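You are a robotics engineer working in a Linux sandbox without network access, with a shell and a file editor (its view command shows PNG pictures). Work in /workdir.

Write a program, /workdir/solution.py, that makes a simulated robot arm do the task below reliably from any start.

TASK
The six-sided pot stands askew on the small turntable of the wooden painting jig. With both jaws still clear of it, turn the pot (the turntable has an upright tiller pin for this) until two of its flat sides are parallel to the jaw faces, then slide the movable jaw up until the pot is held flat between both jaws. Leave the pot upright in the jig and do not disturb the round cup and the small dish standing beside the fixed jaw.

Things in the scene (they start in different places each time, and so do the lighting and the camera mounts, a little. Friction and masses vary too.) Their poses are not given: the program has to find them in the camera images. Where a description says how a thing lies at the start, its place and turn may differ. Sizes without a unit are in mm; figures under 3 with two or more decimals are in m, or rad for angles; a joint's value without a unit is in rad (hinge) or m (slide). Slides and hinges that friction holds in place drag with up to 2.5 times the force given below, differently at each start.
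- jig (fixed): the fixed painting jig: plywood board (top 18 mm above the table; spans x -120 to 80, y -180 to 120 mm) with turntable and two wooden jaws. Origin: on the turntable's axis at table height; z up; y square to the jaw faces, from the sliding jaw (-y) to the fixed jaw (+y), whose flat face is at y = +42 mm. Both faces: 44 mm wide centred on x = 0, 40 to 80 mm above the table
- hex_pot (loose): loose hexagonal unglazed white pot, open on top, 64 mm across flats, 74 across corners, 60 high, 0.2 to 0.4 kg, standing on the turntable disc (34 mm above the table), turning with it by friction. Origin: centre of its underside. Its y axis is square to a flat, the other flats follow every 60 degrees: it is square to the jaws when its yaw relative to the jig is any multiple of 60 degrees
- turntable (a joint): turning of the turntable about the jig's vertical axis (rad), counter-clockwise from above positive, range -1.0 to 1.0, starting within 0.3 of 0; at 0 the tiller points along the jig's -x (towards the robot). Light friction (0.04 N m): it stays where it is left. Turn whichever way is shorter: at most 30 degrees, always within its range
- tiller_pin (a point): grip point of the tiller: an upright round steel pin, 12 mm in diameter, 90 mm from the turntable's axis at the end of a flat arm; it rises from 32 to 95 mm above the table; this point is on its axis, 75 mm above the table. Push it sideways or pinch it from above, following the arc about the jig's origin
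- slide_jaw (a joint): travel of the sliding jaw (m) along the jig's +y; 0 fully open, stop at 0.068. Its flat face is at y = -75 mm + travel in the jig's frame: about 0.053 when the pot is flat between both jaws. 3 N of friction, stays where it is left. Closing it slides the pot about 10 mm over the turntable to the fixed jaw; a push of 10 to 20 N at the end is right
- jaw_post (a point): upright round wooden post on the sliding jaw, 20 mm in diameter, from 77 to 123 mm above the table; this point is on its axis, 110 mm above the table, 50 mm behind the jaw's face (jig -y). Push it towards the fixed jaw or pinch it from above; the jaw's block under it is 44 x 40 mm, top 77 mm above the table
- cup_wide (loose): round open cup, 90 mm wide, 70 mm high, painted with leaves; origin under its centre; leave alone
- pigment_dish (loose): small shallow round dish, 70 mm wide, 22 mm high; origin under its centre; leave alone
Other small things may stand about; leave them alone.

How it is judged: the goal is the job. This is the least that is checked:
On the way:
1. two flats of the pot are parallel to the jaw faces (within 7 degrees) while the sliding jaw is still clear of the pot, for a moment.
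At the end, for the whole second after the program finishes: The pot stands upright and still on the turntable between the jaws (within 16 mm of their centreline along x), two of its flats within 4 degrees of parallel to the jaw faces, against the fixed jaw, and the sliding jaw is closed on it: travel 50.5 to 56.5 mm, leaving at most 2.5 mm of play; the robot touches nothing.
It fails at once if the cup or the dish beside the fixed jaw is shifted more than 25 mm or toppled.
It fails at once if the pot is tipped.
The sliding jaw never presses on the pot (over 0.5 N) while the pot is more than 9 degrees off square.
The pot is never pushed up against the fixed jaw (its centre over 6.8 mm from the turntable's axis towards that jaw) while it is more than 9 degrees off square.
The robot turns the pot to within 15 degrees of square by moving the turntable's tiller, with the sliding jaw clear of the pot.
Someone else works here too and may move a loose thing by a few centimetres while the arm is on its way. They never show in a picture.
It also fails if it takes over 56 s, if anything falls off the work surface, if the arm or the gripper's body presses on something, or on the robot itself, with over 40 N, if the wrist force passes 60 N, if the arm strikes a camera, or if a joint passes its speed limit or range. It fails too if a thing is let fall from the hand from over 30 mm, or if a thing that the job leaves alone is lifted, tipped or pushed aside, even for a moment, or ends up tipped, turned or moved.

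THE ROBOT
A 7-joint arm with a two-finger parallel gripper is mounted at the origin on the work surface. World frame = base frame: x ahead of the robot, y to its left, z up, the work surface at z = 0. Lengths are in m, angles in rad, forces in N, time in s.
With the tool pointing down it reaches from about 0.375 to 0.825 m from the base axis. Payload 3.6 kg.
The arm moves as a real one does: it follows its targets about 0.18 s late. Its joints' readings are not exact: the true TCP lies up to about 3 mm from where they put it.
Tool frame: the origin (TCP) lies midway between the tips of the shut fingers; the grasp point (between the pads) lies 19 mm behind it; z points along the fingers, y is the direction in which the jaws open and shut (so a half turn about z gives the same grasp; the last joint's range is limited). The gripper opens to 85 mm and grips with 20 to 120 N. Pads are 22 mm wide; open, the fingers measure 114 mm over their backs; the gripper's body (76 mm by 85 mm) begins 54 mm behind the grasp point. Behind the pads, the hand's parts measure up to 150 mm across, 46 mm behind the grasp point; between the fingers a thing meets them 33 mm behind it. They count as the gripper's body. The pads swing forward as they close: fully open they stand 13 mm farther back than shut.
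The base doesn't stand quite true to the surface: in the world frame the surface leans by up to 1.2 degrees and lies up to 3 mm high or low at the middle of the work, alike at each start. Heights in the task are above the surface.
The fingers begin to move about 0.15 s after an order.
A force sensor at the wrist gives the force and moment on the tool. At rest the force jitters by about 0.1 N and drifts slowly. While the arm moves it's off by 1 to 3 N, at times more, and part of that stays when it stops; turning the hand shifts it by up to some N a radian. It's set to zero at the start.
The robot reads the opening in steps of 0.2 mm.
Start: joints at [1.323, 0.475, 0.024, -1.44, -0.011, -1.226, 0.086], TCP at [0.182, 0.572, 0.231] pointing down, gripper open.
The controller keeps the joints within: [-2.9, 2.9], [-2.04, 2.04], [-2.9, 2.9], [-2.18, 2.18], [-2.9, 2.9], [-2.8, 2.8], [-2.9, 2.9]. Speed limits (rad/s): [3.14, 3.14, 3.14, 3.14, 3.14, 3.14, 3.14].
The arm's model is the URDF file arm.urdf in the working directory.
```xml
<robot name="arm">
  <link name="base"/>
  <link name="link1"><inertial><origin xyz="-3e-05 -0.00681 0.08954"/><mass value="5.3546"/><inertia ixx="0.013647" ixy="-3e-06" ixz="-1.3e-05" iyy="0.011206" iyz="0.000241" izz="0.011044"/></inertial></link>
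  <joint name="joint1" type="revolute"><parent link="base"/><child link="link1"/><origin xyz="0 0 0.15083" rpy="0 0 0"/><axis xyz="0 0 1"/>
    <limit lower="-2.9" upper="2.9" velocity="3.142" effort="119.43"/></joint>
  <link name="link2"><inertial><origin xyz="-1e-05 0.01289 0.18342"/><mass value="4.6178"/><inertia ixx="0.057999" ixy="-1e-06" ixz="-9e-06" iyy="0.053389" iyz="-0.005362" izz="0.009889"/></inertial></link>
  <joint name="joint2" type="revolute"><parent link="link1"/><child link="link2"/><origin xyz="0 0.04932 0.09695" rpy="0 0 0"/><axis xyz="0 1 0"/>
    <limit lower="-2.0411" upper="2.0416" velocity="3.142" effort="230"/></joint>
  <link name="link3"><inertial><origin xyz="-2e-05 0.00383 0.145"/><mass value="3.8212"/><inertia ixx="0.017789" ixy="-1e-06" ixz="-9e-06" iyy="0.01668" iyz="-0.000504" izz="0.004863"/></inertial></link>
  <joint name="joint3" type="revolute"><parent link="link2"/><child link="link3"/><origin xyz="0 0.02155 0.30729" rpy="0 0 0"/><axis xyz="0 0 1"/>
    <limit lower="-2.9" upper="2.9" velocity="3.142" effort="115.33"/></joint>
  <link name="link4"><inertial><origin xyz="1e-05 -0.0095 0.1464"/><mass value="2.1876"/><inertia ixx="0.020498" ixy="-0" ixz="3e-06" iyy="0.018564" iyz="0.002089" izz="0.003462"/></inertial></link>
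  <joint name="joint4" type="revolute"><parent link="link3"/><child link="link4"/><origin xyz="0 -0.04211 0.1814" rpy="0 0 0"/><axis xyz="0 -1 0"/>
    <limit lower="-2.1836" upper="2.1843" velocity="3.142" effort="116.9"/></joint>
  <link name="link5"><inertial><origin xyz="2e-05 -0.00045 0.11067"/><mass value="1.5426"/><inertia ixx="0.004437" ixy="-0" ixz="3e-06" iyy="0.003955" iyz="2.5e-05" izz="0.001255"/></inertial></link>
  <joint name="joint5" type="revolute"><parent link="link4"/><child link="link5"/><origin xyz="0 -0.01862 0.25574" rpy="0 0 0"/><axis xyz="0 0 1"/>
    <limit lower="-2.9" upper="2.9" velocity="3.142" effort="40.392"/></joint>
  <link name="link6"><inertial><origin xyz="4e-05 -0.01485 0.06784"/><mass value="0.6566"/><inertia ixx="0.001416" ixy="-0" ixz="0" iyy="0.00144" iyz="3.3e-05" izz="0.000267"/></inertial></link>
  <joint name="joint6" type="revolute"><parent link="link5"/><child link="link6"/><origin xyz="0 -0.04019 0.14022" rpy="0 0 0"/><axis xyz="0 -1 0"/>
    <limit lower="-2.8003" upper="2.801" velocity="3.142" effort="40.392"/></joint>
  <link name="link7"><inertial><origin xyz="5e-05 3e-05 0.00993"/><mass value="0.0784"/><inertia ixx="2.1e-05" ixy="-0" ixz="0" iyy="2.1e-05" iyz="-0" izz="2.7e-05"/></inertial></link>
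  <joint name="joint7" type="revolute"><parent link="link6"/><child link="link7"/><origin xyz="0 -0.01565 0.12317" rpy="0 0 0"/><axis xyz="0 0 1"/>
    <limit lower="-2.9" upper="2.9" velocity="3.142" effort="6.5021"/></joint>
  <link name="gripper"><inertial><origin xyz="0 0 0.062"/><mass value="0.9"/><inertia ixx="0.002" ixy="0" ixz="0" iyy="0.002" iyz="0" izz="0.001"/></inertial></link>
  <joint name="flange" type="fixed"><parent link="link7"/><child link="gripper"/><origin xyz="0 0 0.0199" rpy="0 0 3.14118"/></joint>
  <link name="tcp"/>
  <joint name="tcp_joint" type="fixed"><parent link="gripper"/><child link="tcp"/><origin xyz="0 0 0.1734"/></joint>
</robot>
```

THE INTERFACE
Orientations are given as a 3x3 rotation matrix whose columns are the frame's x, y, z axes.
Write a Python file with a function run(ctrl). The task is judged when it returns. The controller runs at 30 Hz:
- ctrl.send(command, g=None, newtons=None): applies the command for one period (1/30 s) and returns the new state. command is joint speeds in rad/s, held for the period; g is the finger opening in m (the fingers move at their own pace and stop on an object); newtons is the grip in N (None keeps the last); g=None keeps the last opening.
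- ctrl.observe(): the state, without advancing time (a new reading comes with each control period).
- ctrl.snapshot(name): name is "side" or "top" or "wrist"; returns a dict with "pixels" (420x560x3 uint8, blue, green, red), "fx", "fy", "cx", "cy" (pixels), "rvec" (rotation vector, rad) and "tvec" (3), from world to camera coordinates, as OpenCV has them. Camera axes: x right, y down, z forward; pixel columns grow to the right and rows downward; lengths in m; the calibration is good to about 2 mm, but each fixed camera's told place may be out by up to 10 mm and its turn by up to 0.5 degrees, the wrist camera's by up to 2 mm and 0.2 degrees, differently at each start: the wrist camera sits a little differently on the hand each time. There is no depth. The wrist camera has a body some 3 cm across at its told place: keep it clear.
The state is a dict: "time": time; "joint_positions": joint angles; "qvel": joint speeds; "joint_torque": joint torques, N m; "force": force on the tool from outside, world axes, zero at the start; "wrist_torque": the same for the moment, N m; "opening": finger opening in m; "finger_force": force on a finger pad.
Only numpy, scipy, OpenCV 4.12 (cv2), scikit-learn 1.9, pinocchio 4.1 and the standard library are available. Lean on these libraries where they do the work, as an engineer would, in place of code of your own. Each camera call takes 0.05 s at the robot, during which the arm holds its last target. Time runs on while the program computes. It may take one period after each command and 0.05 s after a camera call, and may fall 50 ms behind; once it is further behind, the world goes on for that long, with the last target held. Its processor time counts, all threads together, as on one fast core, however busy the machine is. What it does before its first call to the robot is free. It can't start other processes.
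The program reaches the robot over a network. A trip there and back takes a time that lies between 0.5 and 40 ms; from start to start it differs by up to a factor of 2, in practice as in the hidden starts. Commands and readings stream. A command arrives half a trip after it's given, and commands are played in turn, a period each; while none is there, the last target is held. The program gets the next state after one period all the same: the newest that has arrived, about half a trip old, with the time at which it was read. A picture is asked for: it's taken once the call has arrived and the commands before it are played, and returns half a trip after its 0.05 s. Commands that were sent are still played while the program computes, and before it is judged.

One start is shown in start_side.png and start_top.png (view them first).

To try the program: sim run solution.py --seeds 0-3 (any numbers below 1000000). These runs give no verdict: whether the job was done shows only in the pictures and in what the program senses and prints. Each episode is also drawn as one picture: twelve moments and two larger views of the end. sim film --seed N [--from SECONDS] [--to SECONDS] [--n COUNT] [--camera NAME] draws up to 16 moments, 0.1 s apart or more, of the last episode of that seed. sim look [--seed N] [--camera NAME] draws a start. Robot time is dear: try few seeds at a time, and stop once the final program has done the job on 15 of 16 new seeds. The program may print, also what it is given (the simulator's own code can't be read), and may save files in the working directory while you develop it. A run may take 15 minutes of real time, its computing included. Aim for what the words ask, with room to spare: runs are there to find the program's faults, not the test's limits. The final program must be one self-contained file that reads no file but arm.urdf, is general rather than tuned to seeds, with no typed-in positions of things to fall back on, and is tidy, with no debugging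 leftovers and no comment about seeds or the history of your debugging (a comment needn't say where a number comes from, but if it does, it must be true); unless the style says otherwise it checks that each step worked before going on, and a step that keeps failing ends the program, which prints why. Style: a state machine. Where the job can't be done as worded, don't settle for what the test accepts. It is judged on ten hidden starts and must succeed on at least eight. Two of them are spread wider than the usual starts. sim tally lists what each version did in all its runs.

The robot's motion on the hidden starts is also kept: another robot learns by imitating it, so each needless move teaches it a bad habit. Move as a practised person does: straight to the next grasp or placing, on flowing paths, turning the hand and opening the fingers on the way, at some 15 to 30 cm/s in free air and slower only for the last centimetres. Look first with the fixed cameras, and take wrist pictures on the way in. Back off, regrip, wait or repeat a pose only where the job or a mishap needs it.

View /workdir/start_side.png

View /workdir/start_top.png

```bash
cd /workdir; ls -la; sim --help; sim run --help; sim look --help; sim film --help; nproc; python -V
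```

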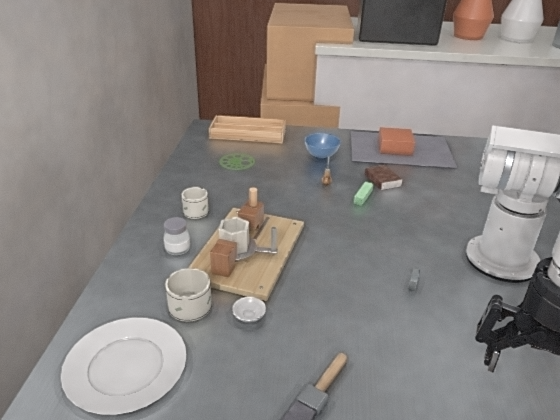

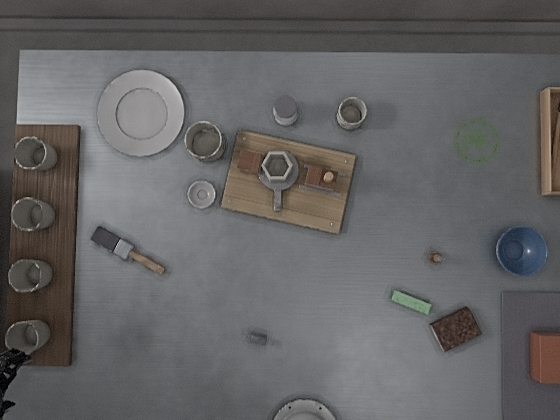

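```text
total 608
drwxr-xr-x  3 agent agent   4096 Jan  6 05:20 .
drwxr-xr-x 23 root  root    4096 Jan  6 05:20 ..
-rw-r--r--  1 agent agent   3479 Jan  1  1970 arm.urdf
drwxr-xr-x  2 agent agent   4096 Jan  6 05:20 pics
-rw-r--r--  1 agent agent 297294 Jan  1  1970 start_side.png
-rw-r--r--  1 agent agent 304748 Jan  1  1970 start_top.png
usage: sim [-h] {run,look,film,tally} ...

positional arguments:
  {run,look,film,tally}

options:
  -h, --help            show this help message and exit
usage: sim run [-h] [--seeds SEEDS] [--film] program

positional arguments:
  program

options:
  -h, --help     show this help message and exit
  --seeds SEEDS
  --film
usage: sim look [-h] [--seed SEED] [--camera CAMERA]

options:
  -h, --help       show this help message and exit
  --seed SEED
  --camera CAMERA
usage: sim film [-h] [--seed SEED] [--from START] [--to STOP] [--n N]
                [--camera CAMERA]

options:
  -h, --help       show this help message and exit
  --seed SEED
  --from START
  --to STOP
  --n N
  --camera CAMERA
4
Python 3.13.15
```

```bash
cd /workdir; mkdir -p dev data; cat > dev/probe.py <<'E'
import numpy as np, pickle, time, os, glob
def run(ctrl):
    s=ctrl.observe()
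    d={n:ctrl.snapshot(n) for n in ("top","side","wrist")}
    d['s']=s
    k=len(glob.glob('/workdir/data/p_*.pkl'))
    pickle.dump(d,open('/workdir/data/p_%d_%d.pkl'%(k,int(abs(d['top']['tvec'][0])*1e6)),'wb'))
    print(s)
    for n in ("top","side","wrist"): print(n,{k:v for k,v in d[n].items() if k!='pixels'})
E
sim run dev/probe.py --seeds 0-0; ls data pics; cat arm.urdf | head -5; sim look --seed 1; sim tally
```

```text
seed 0: ran (1.46 s)
  peaks (forces smoothed over 0.04 s; joint_speed as a share of its limit): {'wrist_N': 0.33, 'joint_speed': 0.0}
  printed:
    {'time': 0.0, 'joint_positions': array([ 1.31880821,  0.47921987,  0.02650593, -1.44376385, -0.00818553,
           -1.22399209,  0.08425872]), 'qvel': array([-0.00195833, -0.00221805, -0.00179834,  0.00065019,  0.00106603,
            0.00441329,  0.00059119]), 'joint_torque': array([ 4.60370518e-01, -3.70079818e+01, -2.18612268e+00,  1.36013933e+01,
           -1.18930680e+00,  5.33972170e-02,  5.74480987e-03]), 'force': array([0., 0., 0.]), 'wrist_torque': array([-0.00249398, -0.0016132 , -0.00375133]), 'finger_force': 0.0, 'opening': 0.085405}
    top {'fx': 490.9130500304115, 'fy': 490.9130500304115, 'cx': 285.6011749676765, 'cy': 210.90470575054056, 'rvec': array([ 2.15837476, -2.18032749,  0.11502938]), 'tvec': array([0.03575698, 0.5678862 , 1.17184572])}
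    side {'fx': 492.4176569460775, 'fy': 492.4176569460775, 'cx': 276.3289385481635, 'cy': 214.38633517263128, 'rvec': array([ 0.17508251, -2.7001767 ,  1.48158385]), 'tvec': array([0.56048834, 0.09178406, 1.15758661])}
    wrist {'fx': 398.91848304131094, 'fy': 398.91848304131094, 'cx': 272.12934610981733, 'cy': 209.2403910309989, 'rvec': array([-2.79857437,  0.43557301,  0.07428458]), 'tvec': array([-0.0216889 ,  0.53084959,  0.55991193])}
1 run
data:
p_0_35756.pkl

pics:
<robot name="arm">
  <link name="base"/>
  <link name="link1"><inertial><origin xyz="-3e-05 -0.00681 0.08954"/><mass value="5.3546"/><inertia ixx="0.013647" ixy="-3e-06" ixz="-1.3e-05" iyy="0.011206" iyz="0.000241" izz="0.011044"/></inertial></link>
  <joint name="joint1" type="revolute"><parent link="base"/><child link="link1"/><origin xyz="0 0 0.15083" rpy="0 0 0"/><axis xyz="0 0 1"/>
    <limit lower="-2.9" upper="2.9" velocity="3.142" effort="119.43"/></joint>
picture: /workdir/pics/look_1.png
version 1, dev/probe.py: 1 runs, on seeds 0; peak wrist force 0 N, highest fall 0 mm, largest shift of a thing to be left alone 0 mm
The program as it stands hasn't run.
```

```bash
cd /workdir; sim run dev/probe.py --seeds 1-11 | grep -E "seed|top|side" | cut -c1-250; ls data pics
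```

View /workdir/pics/look_1.png

```text
seed 1: ran (1.46 s)
    top {'fx': 490.9130500304115, 'fy': 490.9130500304115, 'cx': 285.6011749676765, 'cy': 210.90470575054056, 'rvec': array([ 2.13907076, -2.18270325,  0.1181998 ]), 'tvec': array([0.06063435, 0.55820719, 1.185868  ])}
    side {'fx': 492.4176569460775, 'fy': 492.4176569460775, 'cx': 276.3289385481635, 'cy': 214.38633517263128, 'rvec': array([ 0.10893121, -2.69289733,  1.46316206]), 'tvec': array([0.560415  , 0.06379   , 1.18012949])}
seed 2: ran (1.46 s)
    top {'fx': 490.9130500304115, 'fy': 490.9130500304115, 'cx': 285.6011749676765, 'cy': 210.90470575054056, 'rvec': array([ 2.19235149, -2.15980065,  0.14732044]), 'tvec': array([0.02274422, 0.57218027, 1.19701717])}
    side {'fx': 492.4176569460775, 'fy': 492.4176569460775, 'cx': 276.3289385481635, 'cy': 214.38633517263128, 'rvec': array([ 0.17004364, -2.69480543,  1.45175392]), 'tvec': array([0.57986299, 0.08829258, 1.18723413])}
seed 3: ran (1.46 s)
    top {'fx': 490.9130500304115, 'fy': 490.9130500304115, 'cx': 285.6011749676765, 'cy': 210.90470575054056, 'rvec': array([ 2.20345917, -2.15247855,  0.07837095]), 'tvec': array([0.04069419, 0.54662099, 1.21257392])}
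    side {'fx': 492.4176569460775, 'fy': 492.4176569460775, 'cx': 276.3289385481635, 'cy': 214.38633517263128, 'rvec': array([ 0.15526508, -2.66892719,  1.52081691]), 'tvec': array([0.54582679, 0.10893784, 1.18059659])}
seed 4: ran (1.46 s)
    top {'fx': 490.9130500304115, 'fy': 490.9130500304115, 'cx': 285.6011749676765, 'cy': 210.90470575054056, 'rvec': array([ 2.16345025, -2.14465359,  0.1090077 ]), 'tvec': array([0.04642962, 0.56526423, 1.18513053])}
    side {'fx': 492.4176569460775, 'fy': 492.4176569460775, 'cx': 276.3289385481635, 'cy': 214.38633517263128, 'rvec': array([ 0.10508556, -2.72806477,  1.46188316]), 'tvec': array([0.53962182, 0.08367109, 1.17951844])}
seed 5: ran (1.46 s)
    top {'fx': 490.9130500304115, 'fy': 490.9130500304115, 'cx': 285.6011749676765, 'cy': 210.90470575054056, 'rvec': array([ 2.15889289, -2.19869263,  0.12873249]), 'tvec': array([0.04297572, 0.55321577, 1.18407844])}
    side {'fx': 492.4176569460775, 'fy': 492.4176569460775, 'cx': 276.3289385481635, 'cy': 214.38633517263128, 'rvec': array([ 0.11759575, -2.67255624,  1.47443058]), 'tvec': array([0.55678053, 0.08687828, 1.17463257])}
seed 6: ran (1.46 s)
    top {'fx': 490.9130500304115, 'fy': 490.9130500304115, 'cx': 285.6011749676765, 'cy': 210.90470575054056, 'rvec': array([ 2.19375754, -2.16230141,  0.10193023]), 'tvec': array([0.01817086, 0.56738277, 1.19250269])}
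    side {'fx': 492.4176569460775, 'fy': 492.4176569460775, 'cx': 276.3289385481635, 'cy': 214.38633517263128, 'rvec': array([ 0.14639858, -2.69697683,  1.50499766]), 'tvec': array([0.54208941, 0.11323845, 1.17730647])}
seed 7: ran (1.46 s)
    top {'fx': 490.9130500304115, 'fy': 490.9130500304115, 'cx': 285.6011749676765, 'cy': 210.90470575054056, 'rvec': array([ 2.18581265, -2.11892097,  0.11334041]), 'tvec': array([0.03654731, 0.5622438 , 1.1673886 ])}
    side {'fx': 492.4176569460775, 'fy': 492.4176569460775, 'cx': 276.3289385481635, 'cy': 214.38633517263128, 'rvec': array([ 0.11521121, -2.70193185,  1.42728077]), 'tvec': array([0.55186601, 0.05032909, 1.16892573])}
seed 8: ran (1.46 s)
    top {'fx': 490.9130500304115, 'fy': 490.9130500304115, 'cx': 285.6011749676765, 'cy': 210.90470575054056, 'rvec': array([ 2.21374652, -2.16458932,  0.12483434]), 'tvec': array([0.00697062, 0.56258764, 1.19775007])}
    side {'fx': 492.4176569460775, 'fy': 492.4176569460775, 'cx': 276.3289385481635, 'cy': 214.38633517263128, 'rvec': array([ 0.12247982, -2.71050225,  1.46836819]), 'tvec': array([0.55721328, 0.09939337, 1.18843683])}
seed 9: ran (1.46 s)
    top {'fx': 490.9130500304115, 'fy': 490.9130500304115, 'cx': 285.6011749676765, 'cy': 210.90470575054056, 'rvec': array([ 2.13312346, -2.19497412,  0.12856889]), 'tvec': array([0.05535727, 0.57478016, 1.19081635])}
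    side {'fx': 492.4176569460775, 'fy': 492.4176569460775, 'cx': 276.3289385481635, 'cy': 214.38633517263128, 'rvec': array([ 0.18518196, -2.71338541,  1.46317663]), 'tvec': array([0.57475748, 0.0873999 , 1.18383838])}
seed 10: ran (1.46 s)
    top {'fx': 490.9130500304115, 'fy': 490.9130500304115, 'cx': 285.6011749676765, 'cy': 210.90470575054056, 'rvec': array([ 2.21648663, -2.16506232,  0.07533247]), 'tvec': array([0.01491128, 0.54047924, 1.22136383])}
    side {'fx': 492.4176569460775, 'fy': 492.4176569460775, 'cx': 276.3289385481635, 'cy': 214.38633517263128, 'rvec': array([ 0.17131105, -2.72108368,  1.46970685]), 'tvec': array([0.56459842, 0.10137386, 1.20534924])}
seed 11: ran (1.46 s)
    top {'fx': 490.9130500304115, 'fy': 490.9130500304115, 'cx': 285.6011749676765, 'cy': 210.90470575054056, 'rvec': array([ 2.15502936, -2.16731161,  0.09909178]), 'tvec': array([0.05528908, 0.55677564, 1.20169794])}
    side {'fx': 492.4176569460775, 'fy': 492.4176569460775, 'cx': 276.3289385481635, 'cy': 214.38633517263128, 'rvec': array([ 0.11067248, -2.73176499,  1.42778135]), 'tvec': array([0.54963215, 0.06506567, 1.19407343])}
data:
p_0_35756.pkl
p_10_14911.pkl
p_11_55289.pkl
p_1_60634.pkl
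p_2_22744.pkl
p_3_46429.pkl
p_4_40694.pkl
p_5_42975.pkl
p_6_36547.pkl
p_7_18170.pkl
p_8_6970.pkl
p_9_55357.pkl

pics:
look_1.png
```

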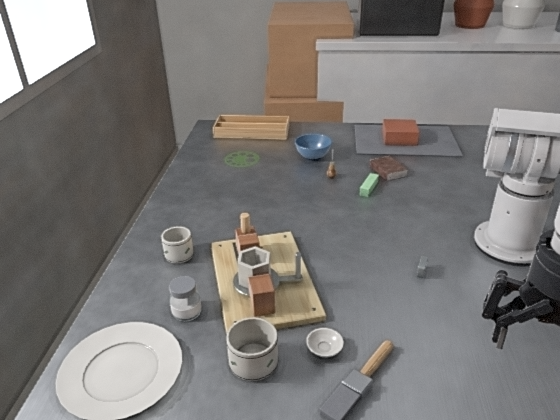

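```bash
cd /workdir; cat > dev/mont.py <<'E'
import pickle,glob,cv2,numpy as np
fs=sorted(glob.glob('data/p_*.pkl'),key=lambda f:int(f.split('_')[1]))
D=[pickle.load(open(f,'rb')) for f in fs]
for n,(x0,y0,x1,y1) in dict(top=(140,60,420,290),side=(100,150,380,380)).items():
    ims=[cv2.resize(d[n]['pixels'][y0:y1,x0:x1],None,fx=1.7,fy=1.7,interpolation=cv2.INTER_CUBIC) for d in D]
    cv2.imwrite(f'pics/m_{n}.png',np.vstack([np.hstack(ims[i:i+4]) for i in range(0,12,4)]))
cv2.imwrite('pics/w.png',D[0]['wrist']['pixels'])
import pinocchio as pin
m=pin.buildModelFromUrdf('arm.urdf');da=m.createData()
np.set_printoptions(precision=4,suppress=True)
for d in D[:4]:
    pin.framesForwardKinematics(m,da,d['s']['joint_positions']);T=da.oMf[m.getFrameId('tcp')].homogeneous
    w=d['wrist'];C=np.eye(4);C[:3,:3]=cv2.Rodrigues(w['rvec'])[0];C[:3,3]=w['tvec']
    print(np.linalg.inv(T)@np.linalg.inv(C))
print(T)
for n in('top','side'):
    w=d[n];R=cv2.Rodrigues(w['rvec'])[0];print(n,-R.T@w['tvec'])
E
python dev/mont.py
```

View /workdir/pics/m_top.png

View /workdir/pics/m_side.png

View /workdir/pics/w.png

```text
[[ 0.0001 -0.9532 -0.3023  0.0775]
 [ 1.      0.      0.0002  0.0231]
 [-0.0002 -0.3023  0.9532 -0.1424]
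 [ 0.      0.      0.      1.    ]]
[[ 0.0001 -0.9532 -0.3023  0.0775]
 [ 1.      0.      0.0002  0.0231]
 [-0.0002 -0.3023  0.9532 -0.1424]
 [ 0.      0.      0.      1.    ]]
[[ 0.     -0.9532 -0.3024  0.0775]
 [ 1.     -0.      0.0002  0.0231]
 [-0.0002 -0.3024  0.9532 -0.1424]
 [ 0.      0.      0.      1.    ]]
[[ 0.     -0.9532 -0.3023  0.0775]
 [ 1.     -0.      0.0002  0.0231]
 [-0.0002 -0.3023  0.9532 -0.1424]
 [ 0.      0.      0.      1.    ]]
[[ 0.3045  0.9525 -0.0056  0.1819]
 [ 0.9525 -0.3045 -0.0041  0.5708]
 [-0.0056 -0.0041 -1.      0.2274]
 [ 0.      0.      0.      1.    ]]
top [0.4232 0.032  1.2434]
side [0.4568 0.9761 0.7266]
```

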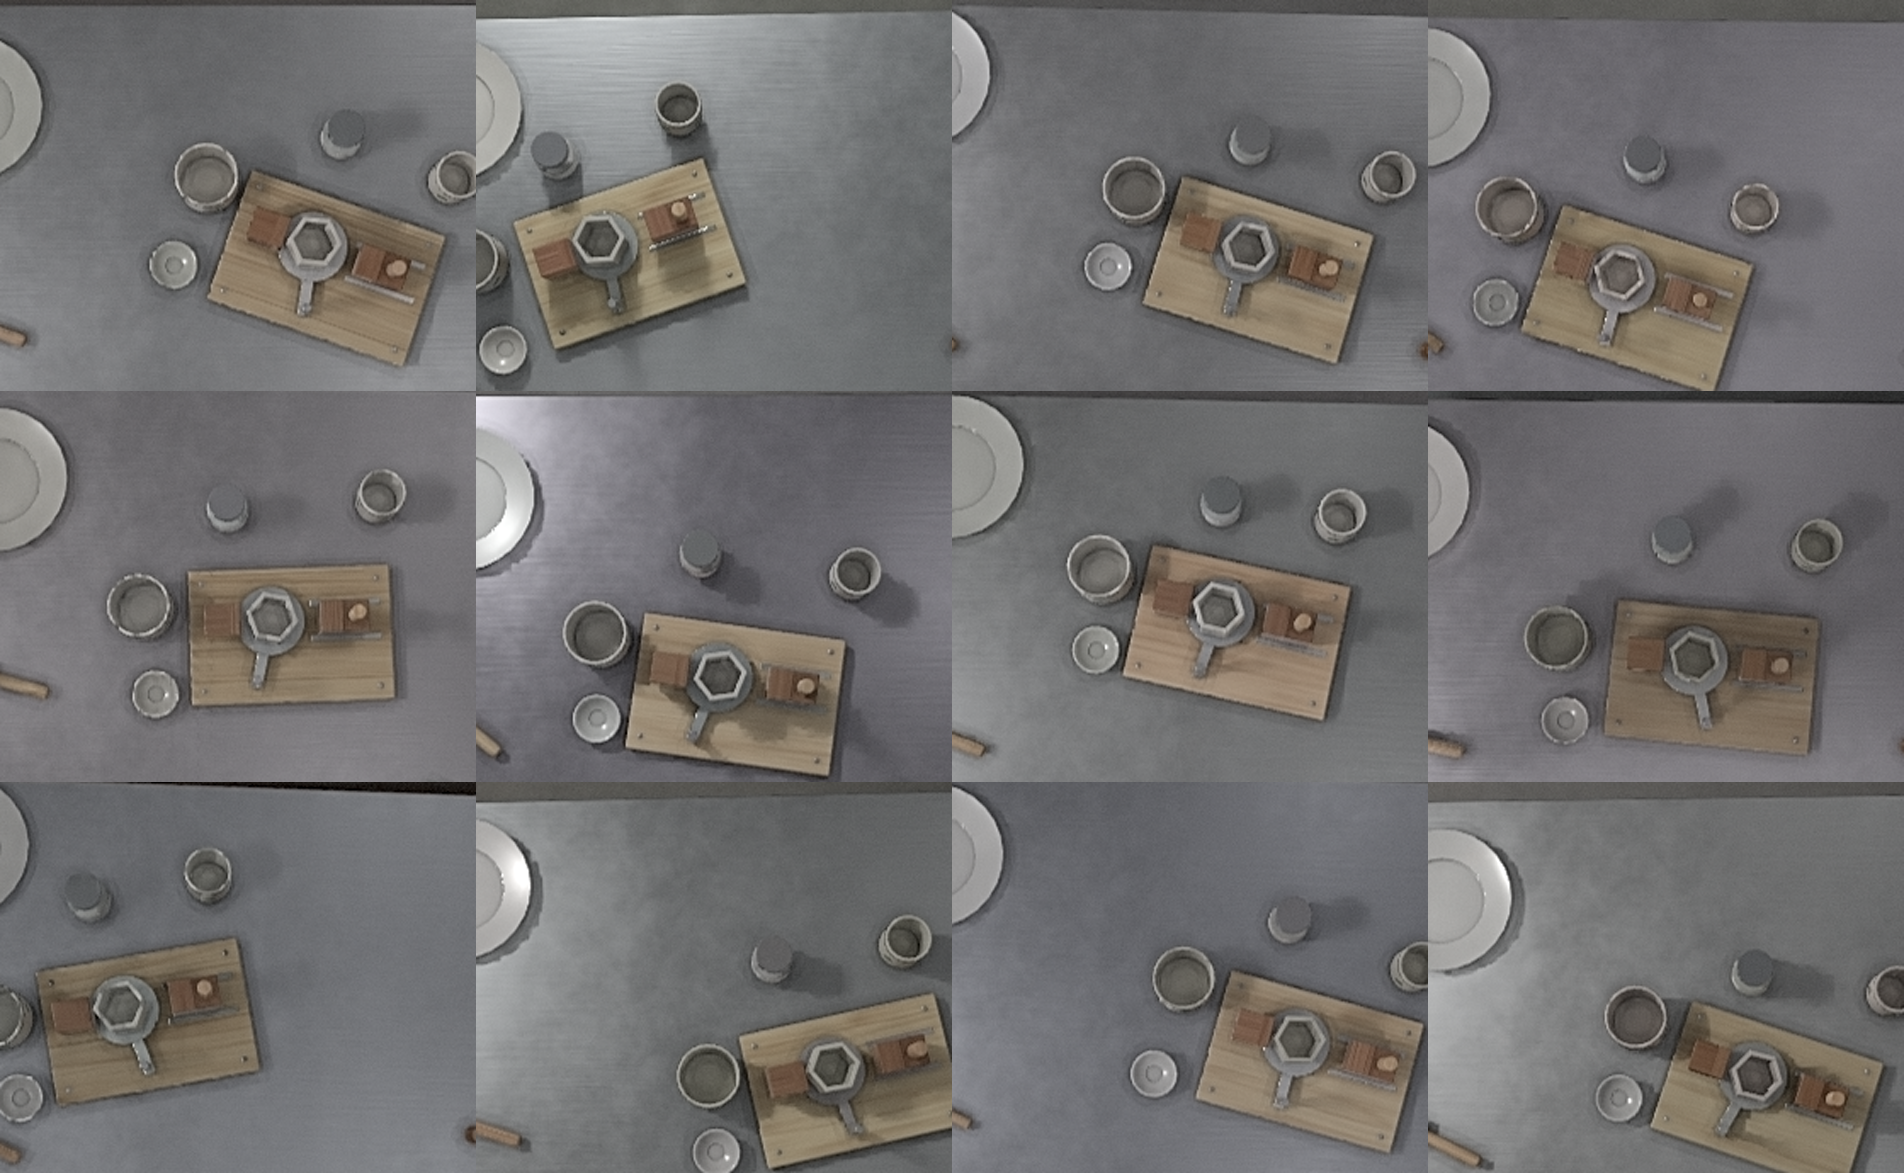

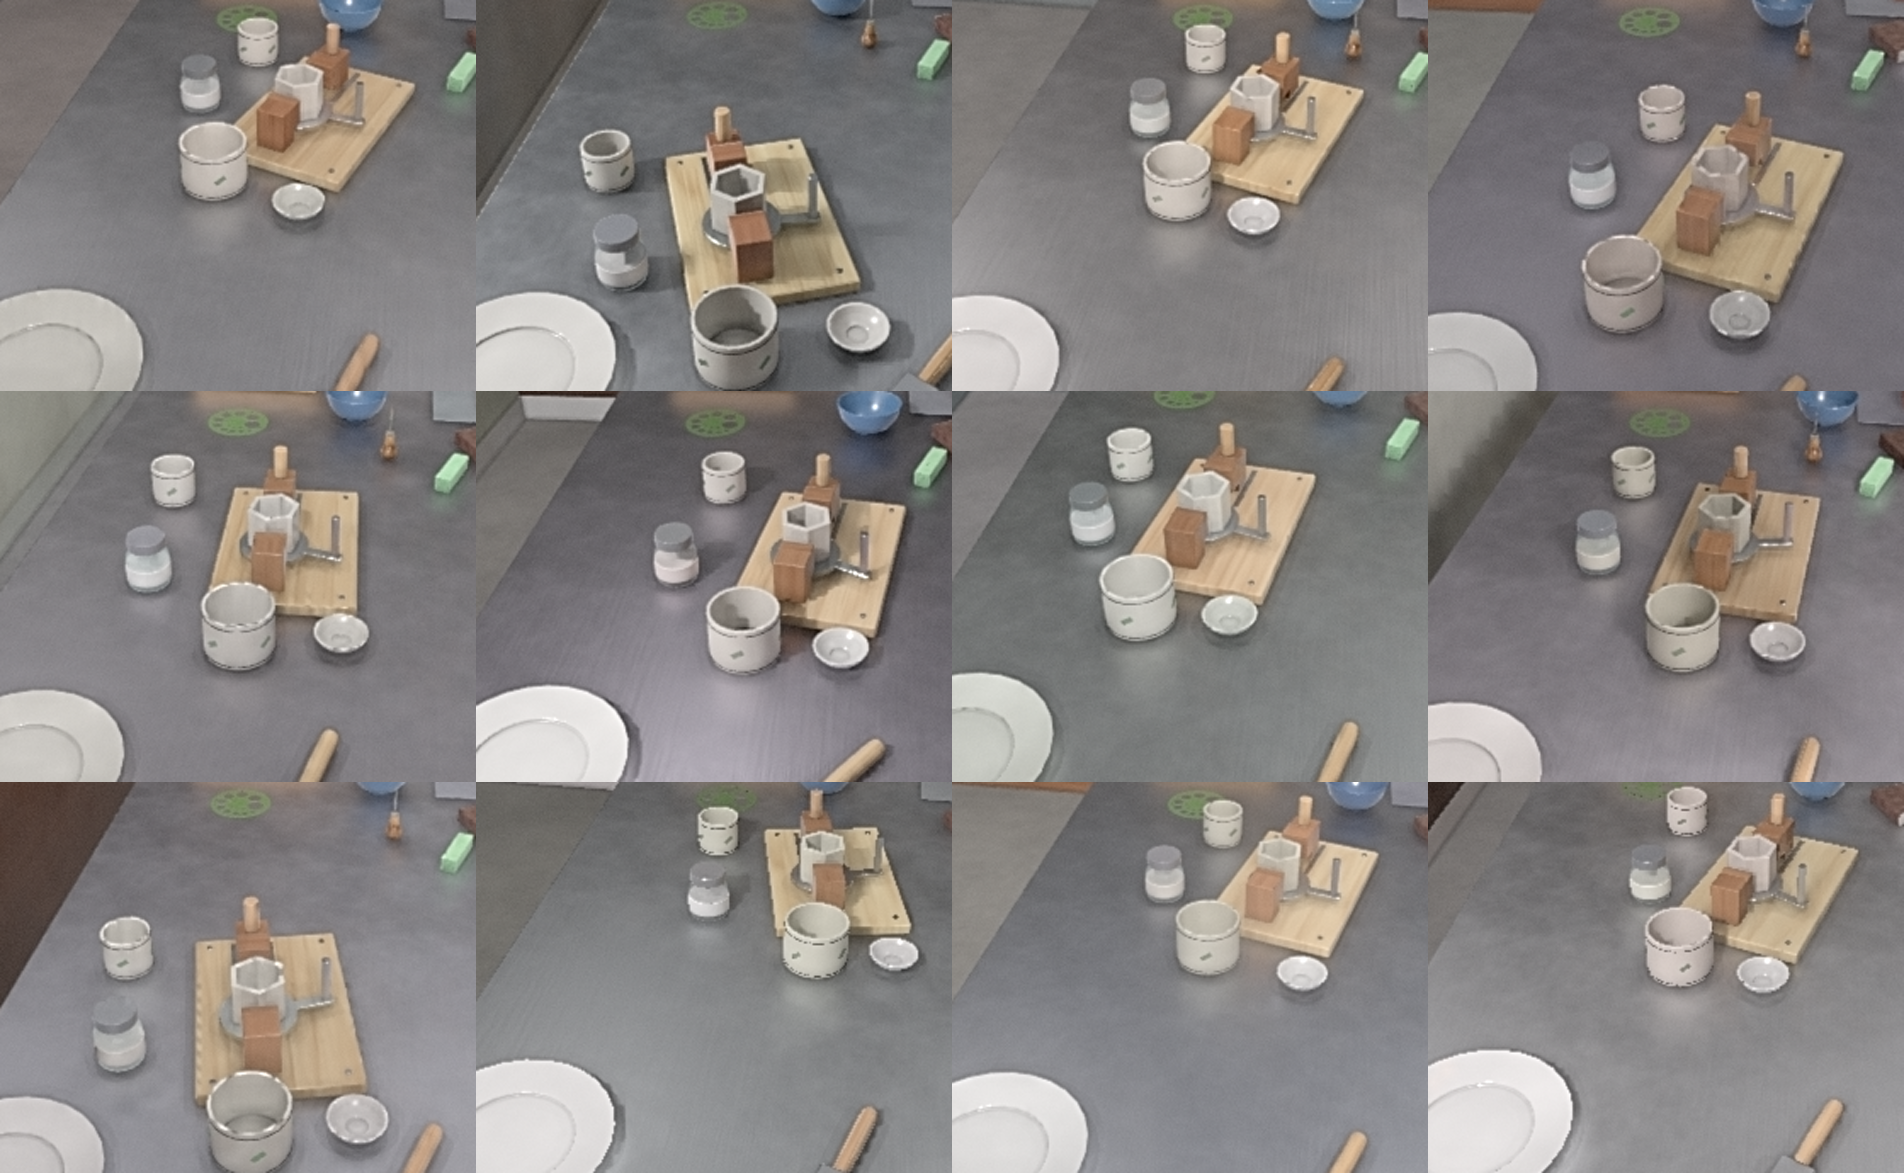

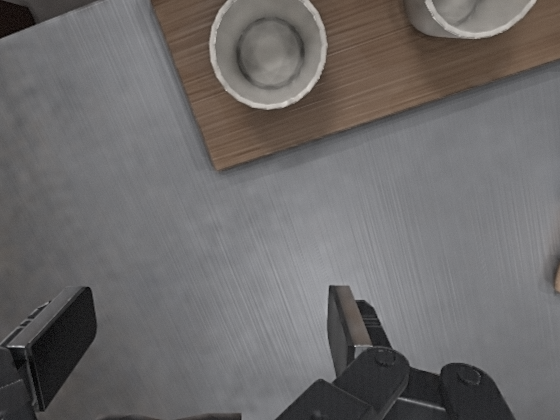

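```bash
cd /workdir; cat > dev/base.py <<'E'
import numpy as np, cv2, pinocchio as pin
DT=1/30
def rot(a):
    c,s=np.cos(a),np.sin(a); return np.array([[c,-s,0],[s,c,0],[0,0,1.]])
class View:
    def __init__(s,shot):
        s.im=shot['pixels']; s.R=cv2.Rodrigues(np.asarray(shot['rvec'],float))[0]; s.t=np.asarray(shot['tvec'],float).ravel()
        s.K=np.array([[shot['fx'],0,shot['cx']],[0,shot['fy'],shot['cy']],[0,0,1]]); s.eye=-s.R.T@s.t
    def project(s,P):
        c=(P@s.R.T+s.t)@s.K.T; return c[...,:2]/c[...,2:]
    def plan(s,origin,yaw,z,x0,y0,step,nx,ny,im=None):
        R=rot(yaw); o=np.array([origin[0],origin[1],z])+R@[x0,y0,0]
        H=s.K@np.column_stack([s.R@R[:,1]*step,s.R@R[:,0]*step,s.R@o+s.t])
        return cv2.warpPerspective(s.im if im is None else im,H,(ny,nx),flags=cv2.INTER_CUBIC|cv2.WARP_INVERSE_MAP)
def coarse(v):
    st=.004; x0,y0=.25,-.55
    p=v.plan((0,0),0,.018,x0,y0,st,175,275).astype(np.float32)
    w=(p[...,2]-p[...,0])/(p.sum(2)+30); w=np.clip((w-np.median(w))/.08,0,1).astype(np.float32)
    g=np.arange(-50,51)*st; X,Y=np.meshgrid(g,g,indexing='ij'); best=(-1,)
    for yaw in np.radians(np.arange(-60,61,3)):
        u=np.cos(yaw)*X+np.sin(yaw)*Y; t=-np.sin(yaw)*X+np.cos(yaw)*Y
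        d=np.maximum(abs(u)-.1,abs(t)-.15); a=(d<0)&(d>-.03); b=(d>0)&(d<.02)
        r=cv2.filter2D(w,-1,(a/a.sum()-b/b.sum()).astype(np.float32),borderType=cv2.BORDER_CONSTANT)
        _,m,_,(j,i)=cv2.minMaxLoc(r)
        if m>best[0]: best=(m,np.array([x0+i*st,y0+j*st,0])+rot(yaw)@[.02,.03,0],yaw)
    return best
E
cat > dev/t1.py <<'E'
import sys;sys.path.insert(0,'dev')
from base import *
import pickle,glob,time
fs=sorted(glob.glob('data/p_*.pkl'),key=lambda f:int(f.split('_')[1]))
ims=[]
for f in fs:
    v=View(pickle.load(open(f,'rb'))['top']);t=time.process_time();m,o,y=coarse(v);print(f,m,o,np.degrees(y),time.process_time()-t)
    ims.append(v.plan(o,y,.018,-.15,-.21,.00075,350,480)[::-1,::-1])
cv2.imwrite('pics/a.png',np.vstack([np.hstack(ims[i:i+4]) for i in range(0,12,4)]))
E
python dev/t1.py
cat dev/base.py > dev/probe2.py; cat >> dev/probe2.py <<'E'
import pickle,time
model=pin.buildModelFromUrdf('arm.urdf');data=model.createData();F=model.getFrameId('tcp')
def fk(q):
    pin.framesForwardKinematics(model,data,q);return data.oMf[F].copy()
def run(ctrl):
    s=ctrl.observe(); q=s['joint_positions'].copy(); q0=q.copy(); log=[];shots=[]
    def snap(n):
        d=ctrl.snapshot(n); shots.append((n,d,ctrl.observe()))
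    snap('top');snap('side')
    m,o,yaw=coarse(View(shots[0][1]))
    T=fk(q); cur=np.r_[T.translation,np.arctan2(T.rotation[1,0],T.rotation[0,0])]
    def move(goal,dur,g=None,at=()):
        nonlocal cur,q
        n=int(dur/DT)
        for k in range(1,n+1):
            u=k/n;u=u**3*(10-15*u+6*u*u);p=cur+(goal-cur)*u
            Rd=rot(p[3])@np.diag([1,-1,-1.]);qn=q.copy()
            for _ in range(3):
                T=fk(qn);J=pin.computeFrameJacobian(model,data,qn,F,pin.LOCAL_WORLD_ALIGNED)
                e=np.r_[p[:3]-T.translation,pin.log3(Rd@T.rotation.T)]
                qn+=J.T@np.linalg.solve(J@J.T+1e-6*np.eye(6),e)
            s=ctrl.send((qn-q)/DT,g);q=qn;log.append((p,q.copy(),s))
            if n-k in at: snap('wrist')
        cur=goal
    P=lambda x,y,z:np.r_[o+rot(yaw)@[x,y,z],yaw]
    move(P(-.09,0,.19),3.2,.04,at=(30,20,10));move(cur,.6);snap('wrist')
    move(P(-.09,0,.125),.8);move(cur,.5);snap('wrist');snap('side');snap('top')
    move(P(-.02,-.125,.17),1.2);move(cur,.5);snap('wrist')
    pickle.dump((log,shots,o,yaw),open('/workdir/data/q_%d.pkl'%int(abs(shots[0][1]['tvec'][0])*1e6),'wb'))
E
sim run dev/probe2.py --seeds 0-1
```

View /workdir/pics/a.png

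```text
data/p_0_35756.pkl 0.7895743250846863 [ 0.58342265 -0.06515995  0.        ] -21.0 0.14137920500000006
data/p_1_60634.pkl 0.807623565196991 [0.57975062 0.22471204 0.        ] 18.0 0.11571921500000004
data/p_2_22744.pkl 0.7625589966773987 [ 0.58508309 -0.03419861  0.        ] -14.999999999999998 0.11623217499999994
data/p_3_46429.pkl 0.8311861157417297 [0.53429164 0.12835136 0.        ] -18.0 0.11603677400000001
data/p_4_40694.pkl 0.7978153824806213 [0.586 0.02  0.   ] 0.0 0.117112353
data/p_5_42975.pkl 0.8097456097602844 [0.5104468  0.04050196 0.        ] -9.0 0.11614782099999998
data/p_6_36547.pkl 0.7776340842247009 [0.6158003  0.02318619 0.        ] -12.000000000000002 0.11534625599999981
data/p_7_18170.pkl 0.7963277697563171 [0.54902629 0.00174509 0.        ] -6.000000000000001 0.11544024399999997
data/p_8_6970.pkl 0.8203424215316772 [0.5993256  0.19950266 0.        ] 12.000000000000002 0.11588902300000004
data/p_9_55357.pkl 0.7709524035453796 [ 0.5233256  -0.11649734  0.        ] 12.000000000000002 0.11771950099999984
data/p_10_14911.pkl 0.8069511651992798 [ 0.53708309 -0.11419861  0.        ] -14.999999999999998 0.11713072599999985
data/p_11_55289.pkl 0.8023495078086853 [ 0.50229164 -0.05964864  0.        ] -18.0 0.1166647810000001
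seed 0: ran (8.74 s, 0.12 s of it while the program computed)
  peaks (forces smoothed over 0.04 s; joint_speed as a share of its limit): {'wrist_N': 2.07, 'joint_speed': 0.21}
seed 1: ran (8.71 s, 0.08 s of it while the program computed)
  peaks (forces smoothed over 0.04 s; joint_speed as a share of its limit): {'wrist_N': 1.63, 'joint_speed': 0.13}
seed 0 drawn, picture: /workdir/pics/film_14_0.png
seed 1 drawn, picture: /workdir/pics/film_14_1.png
2 run
```

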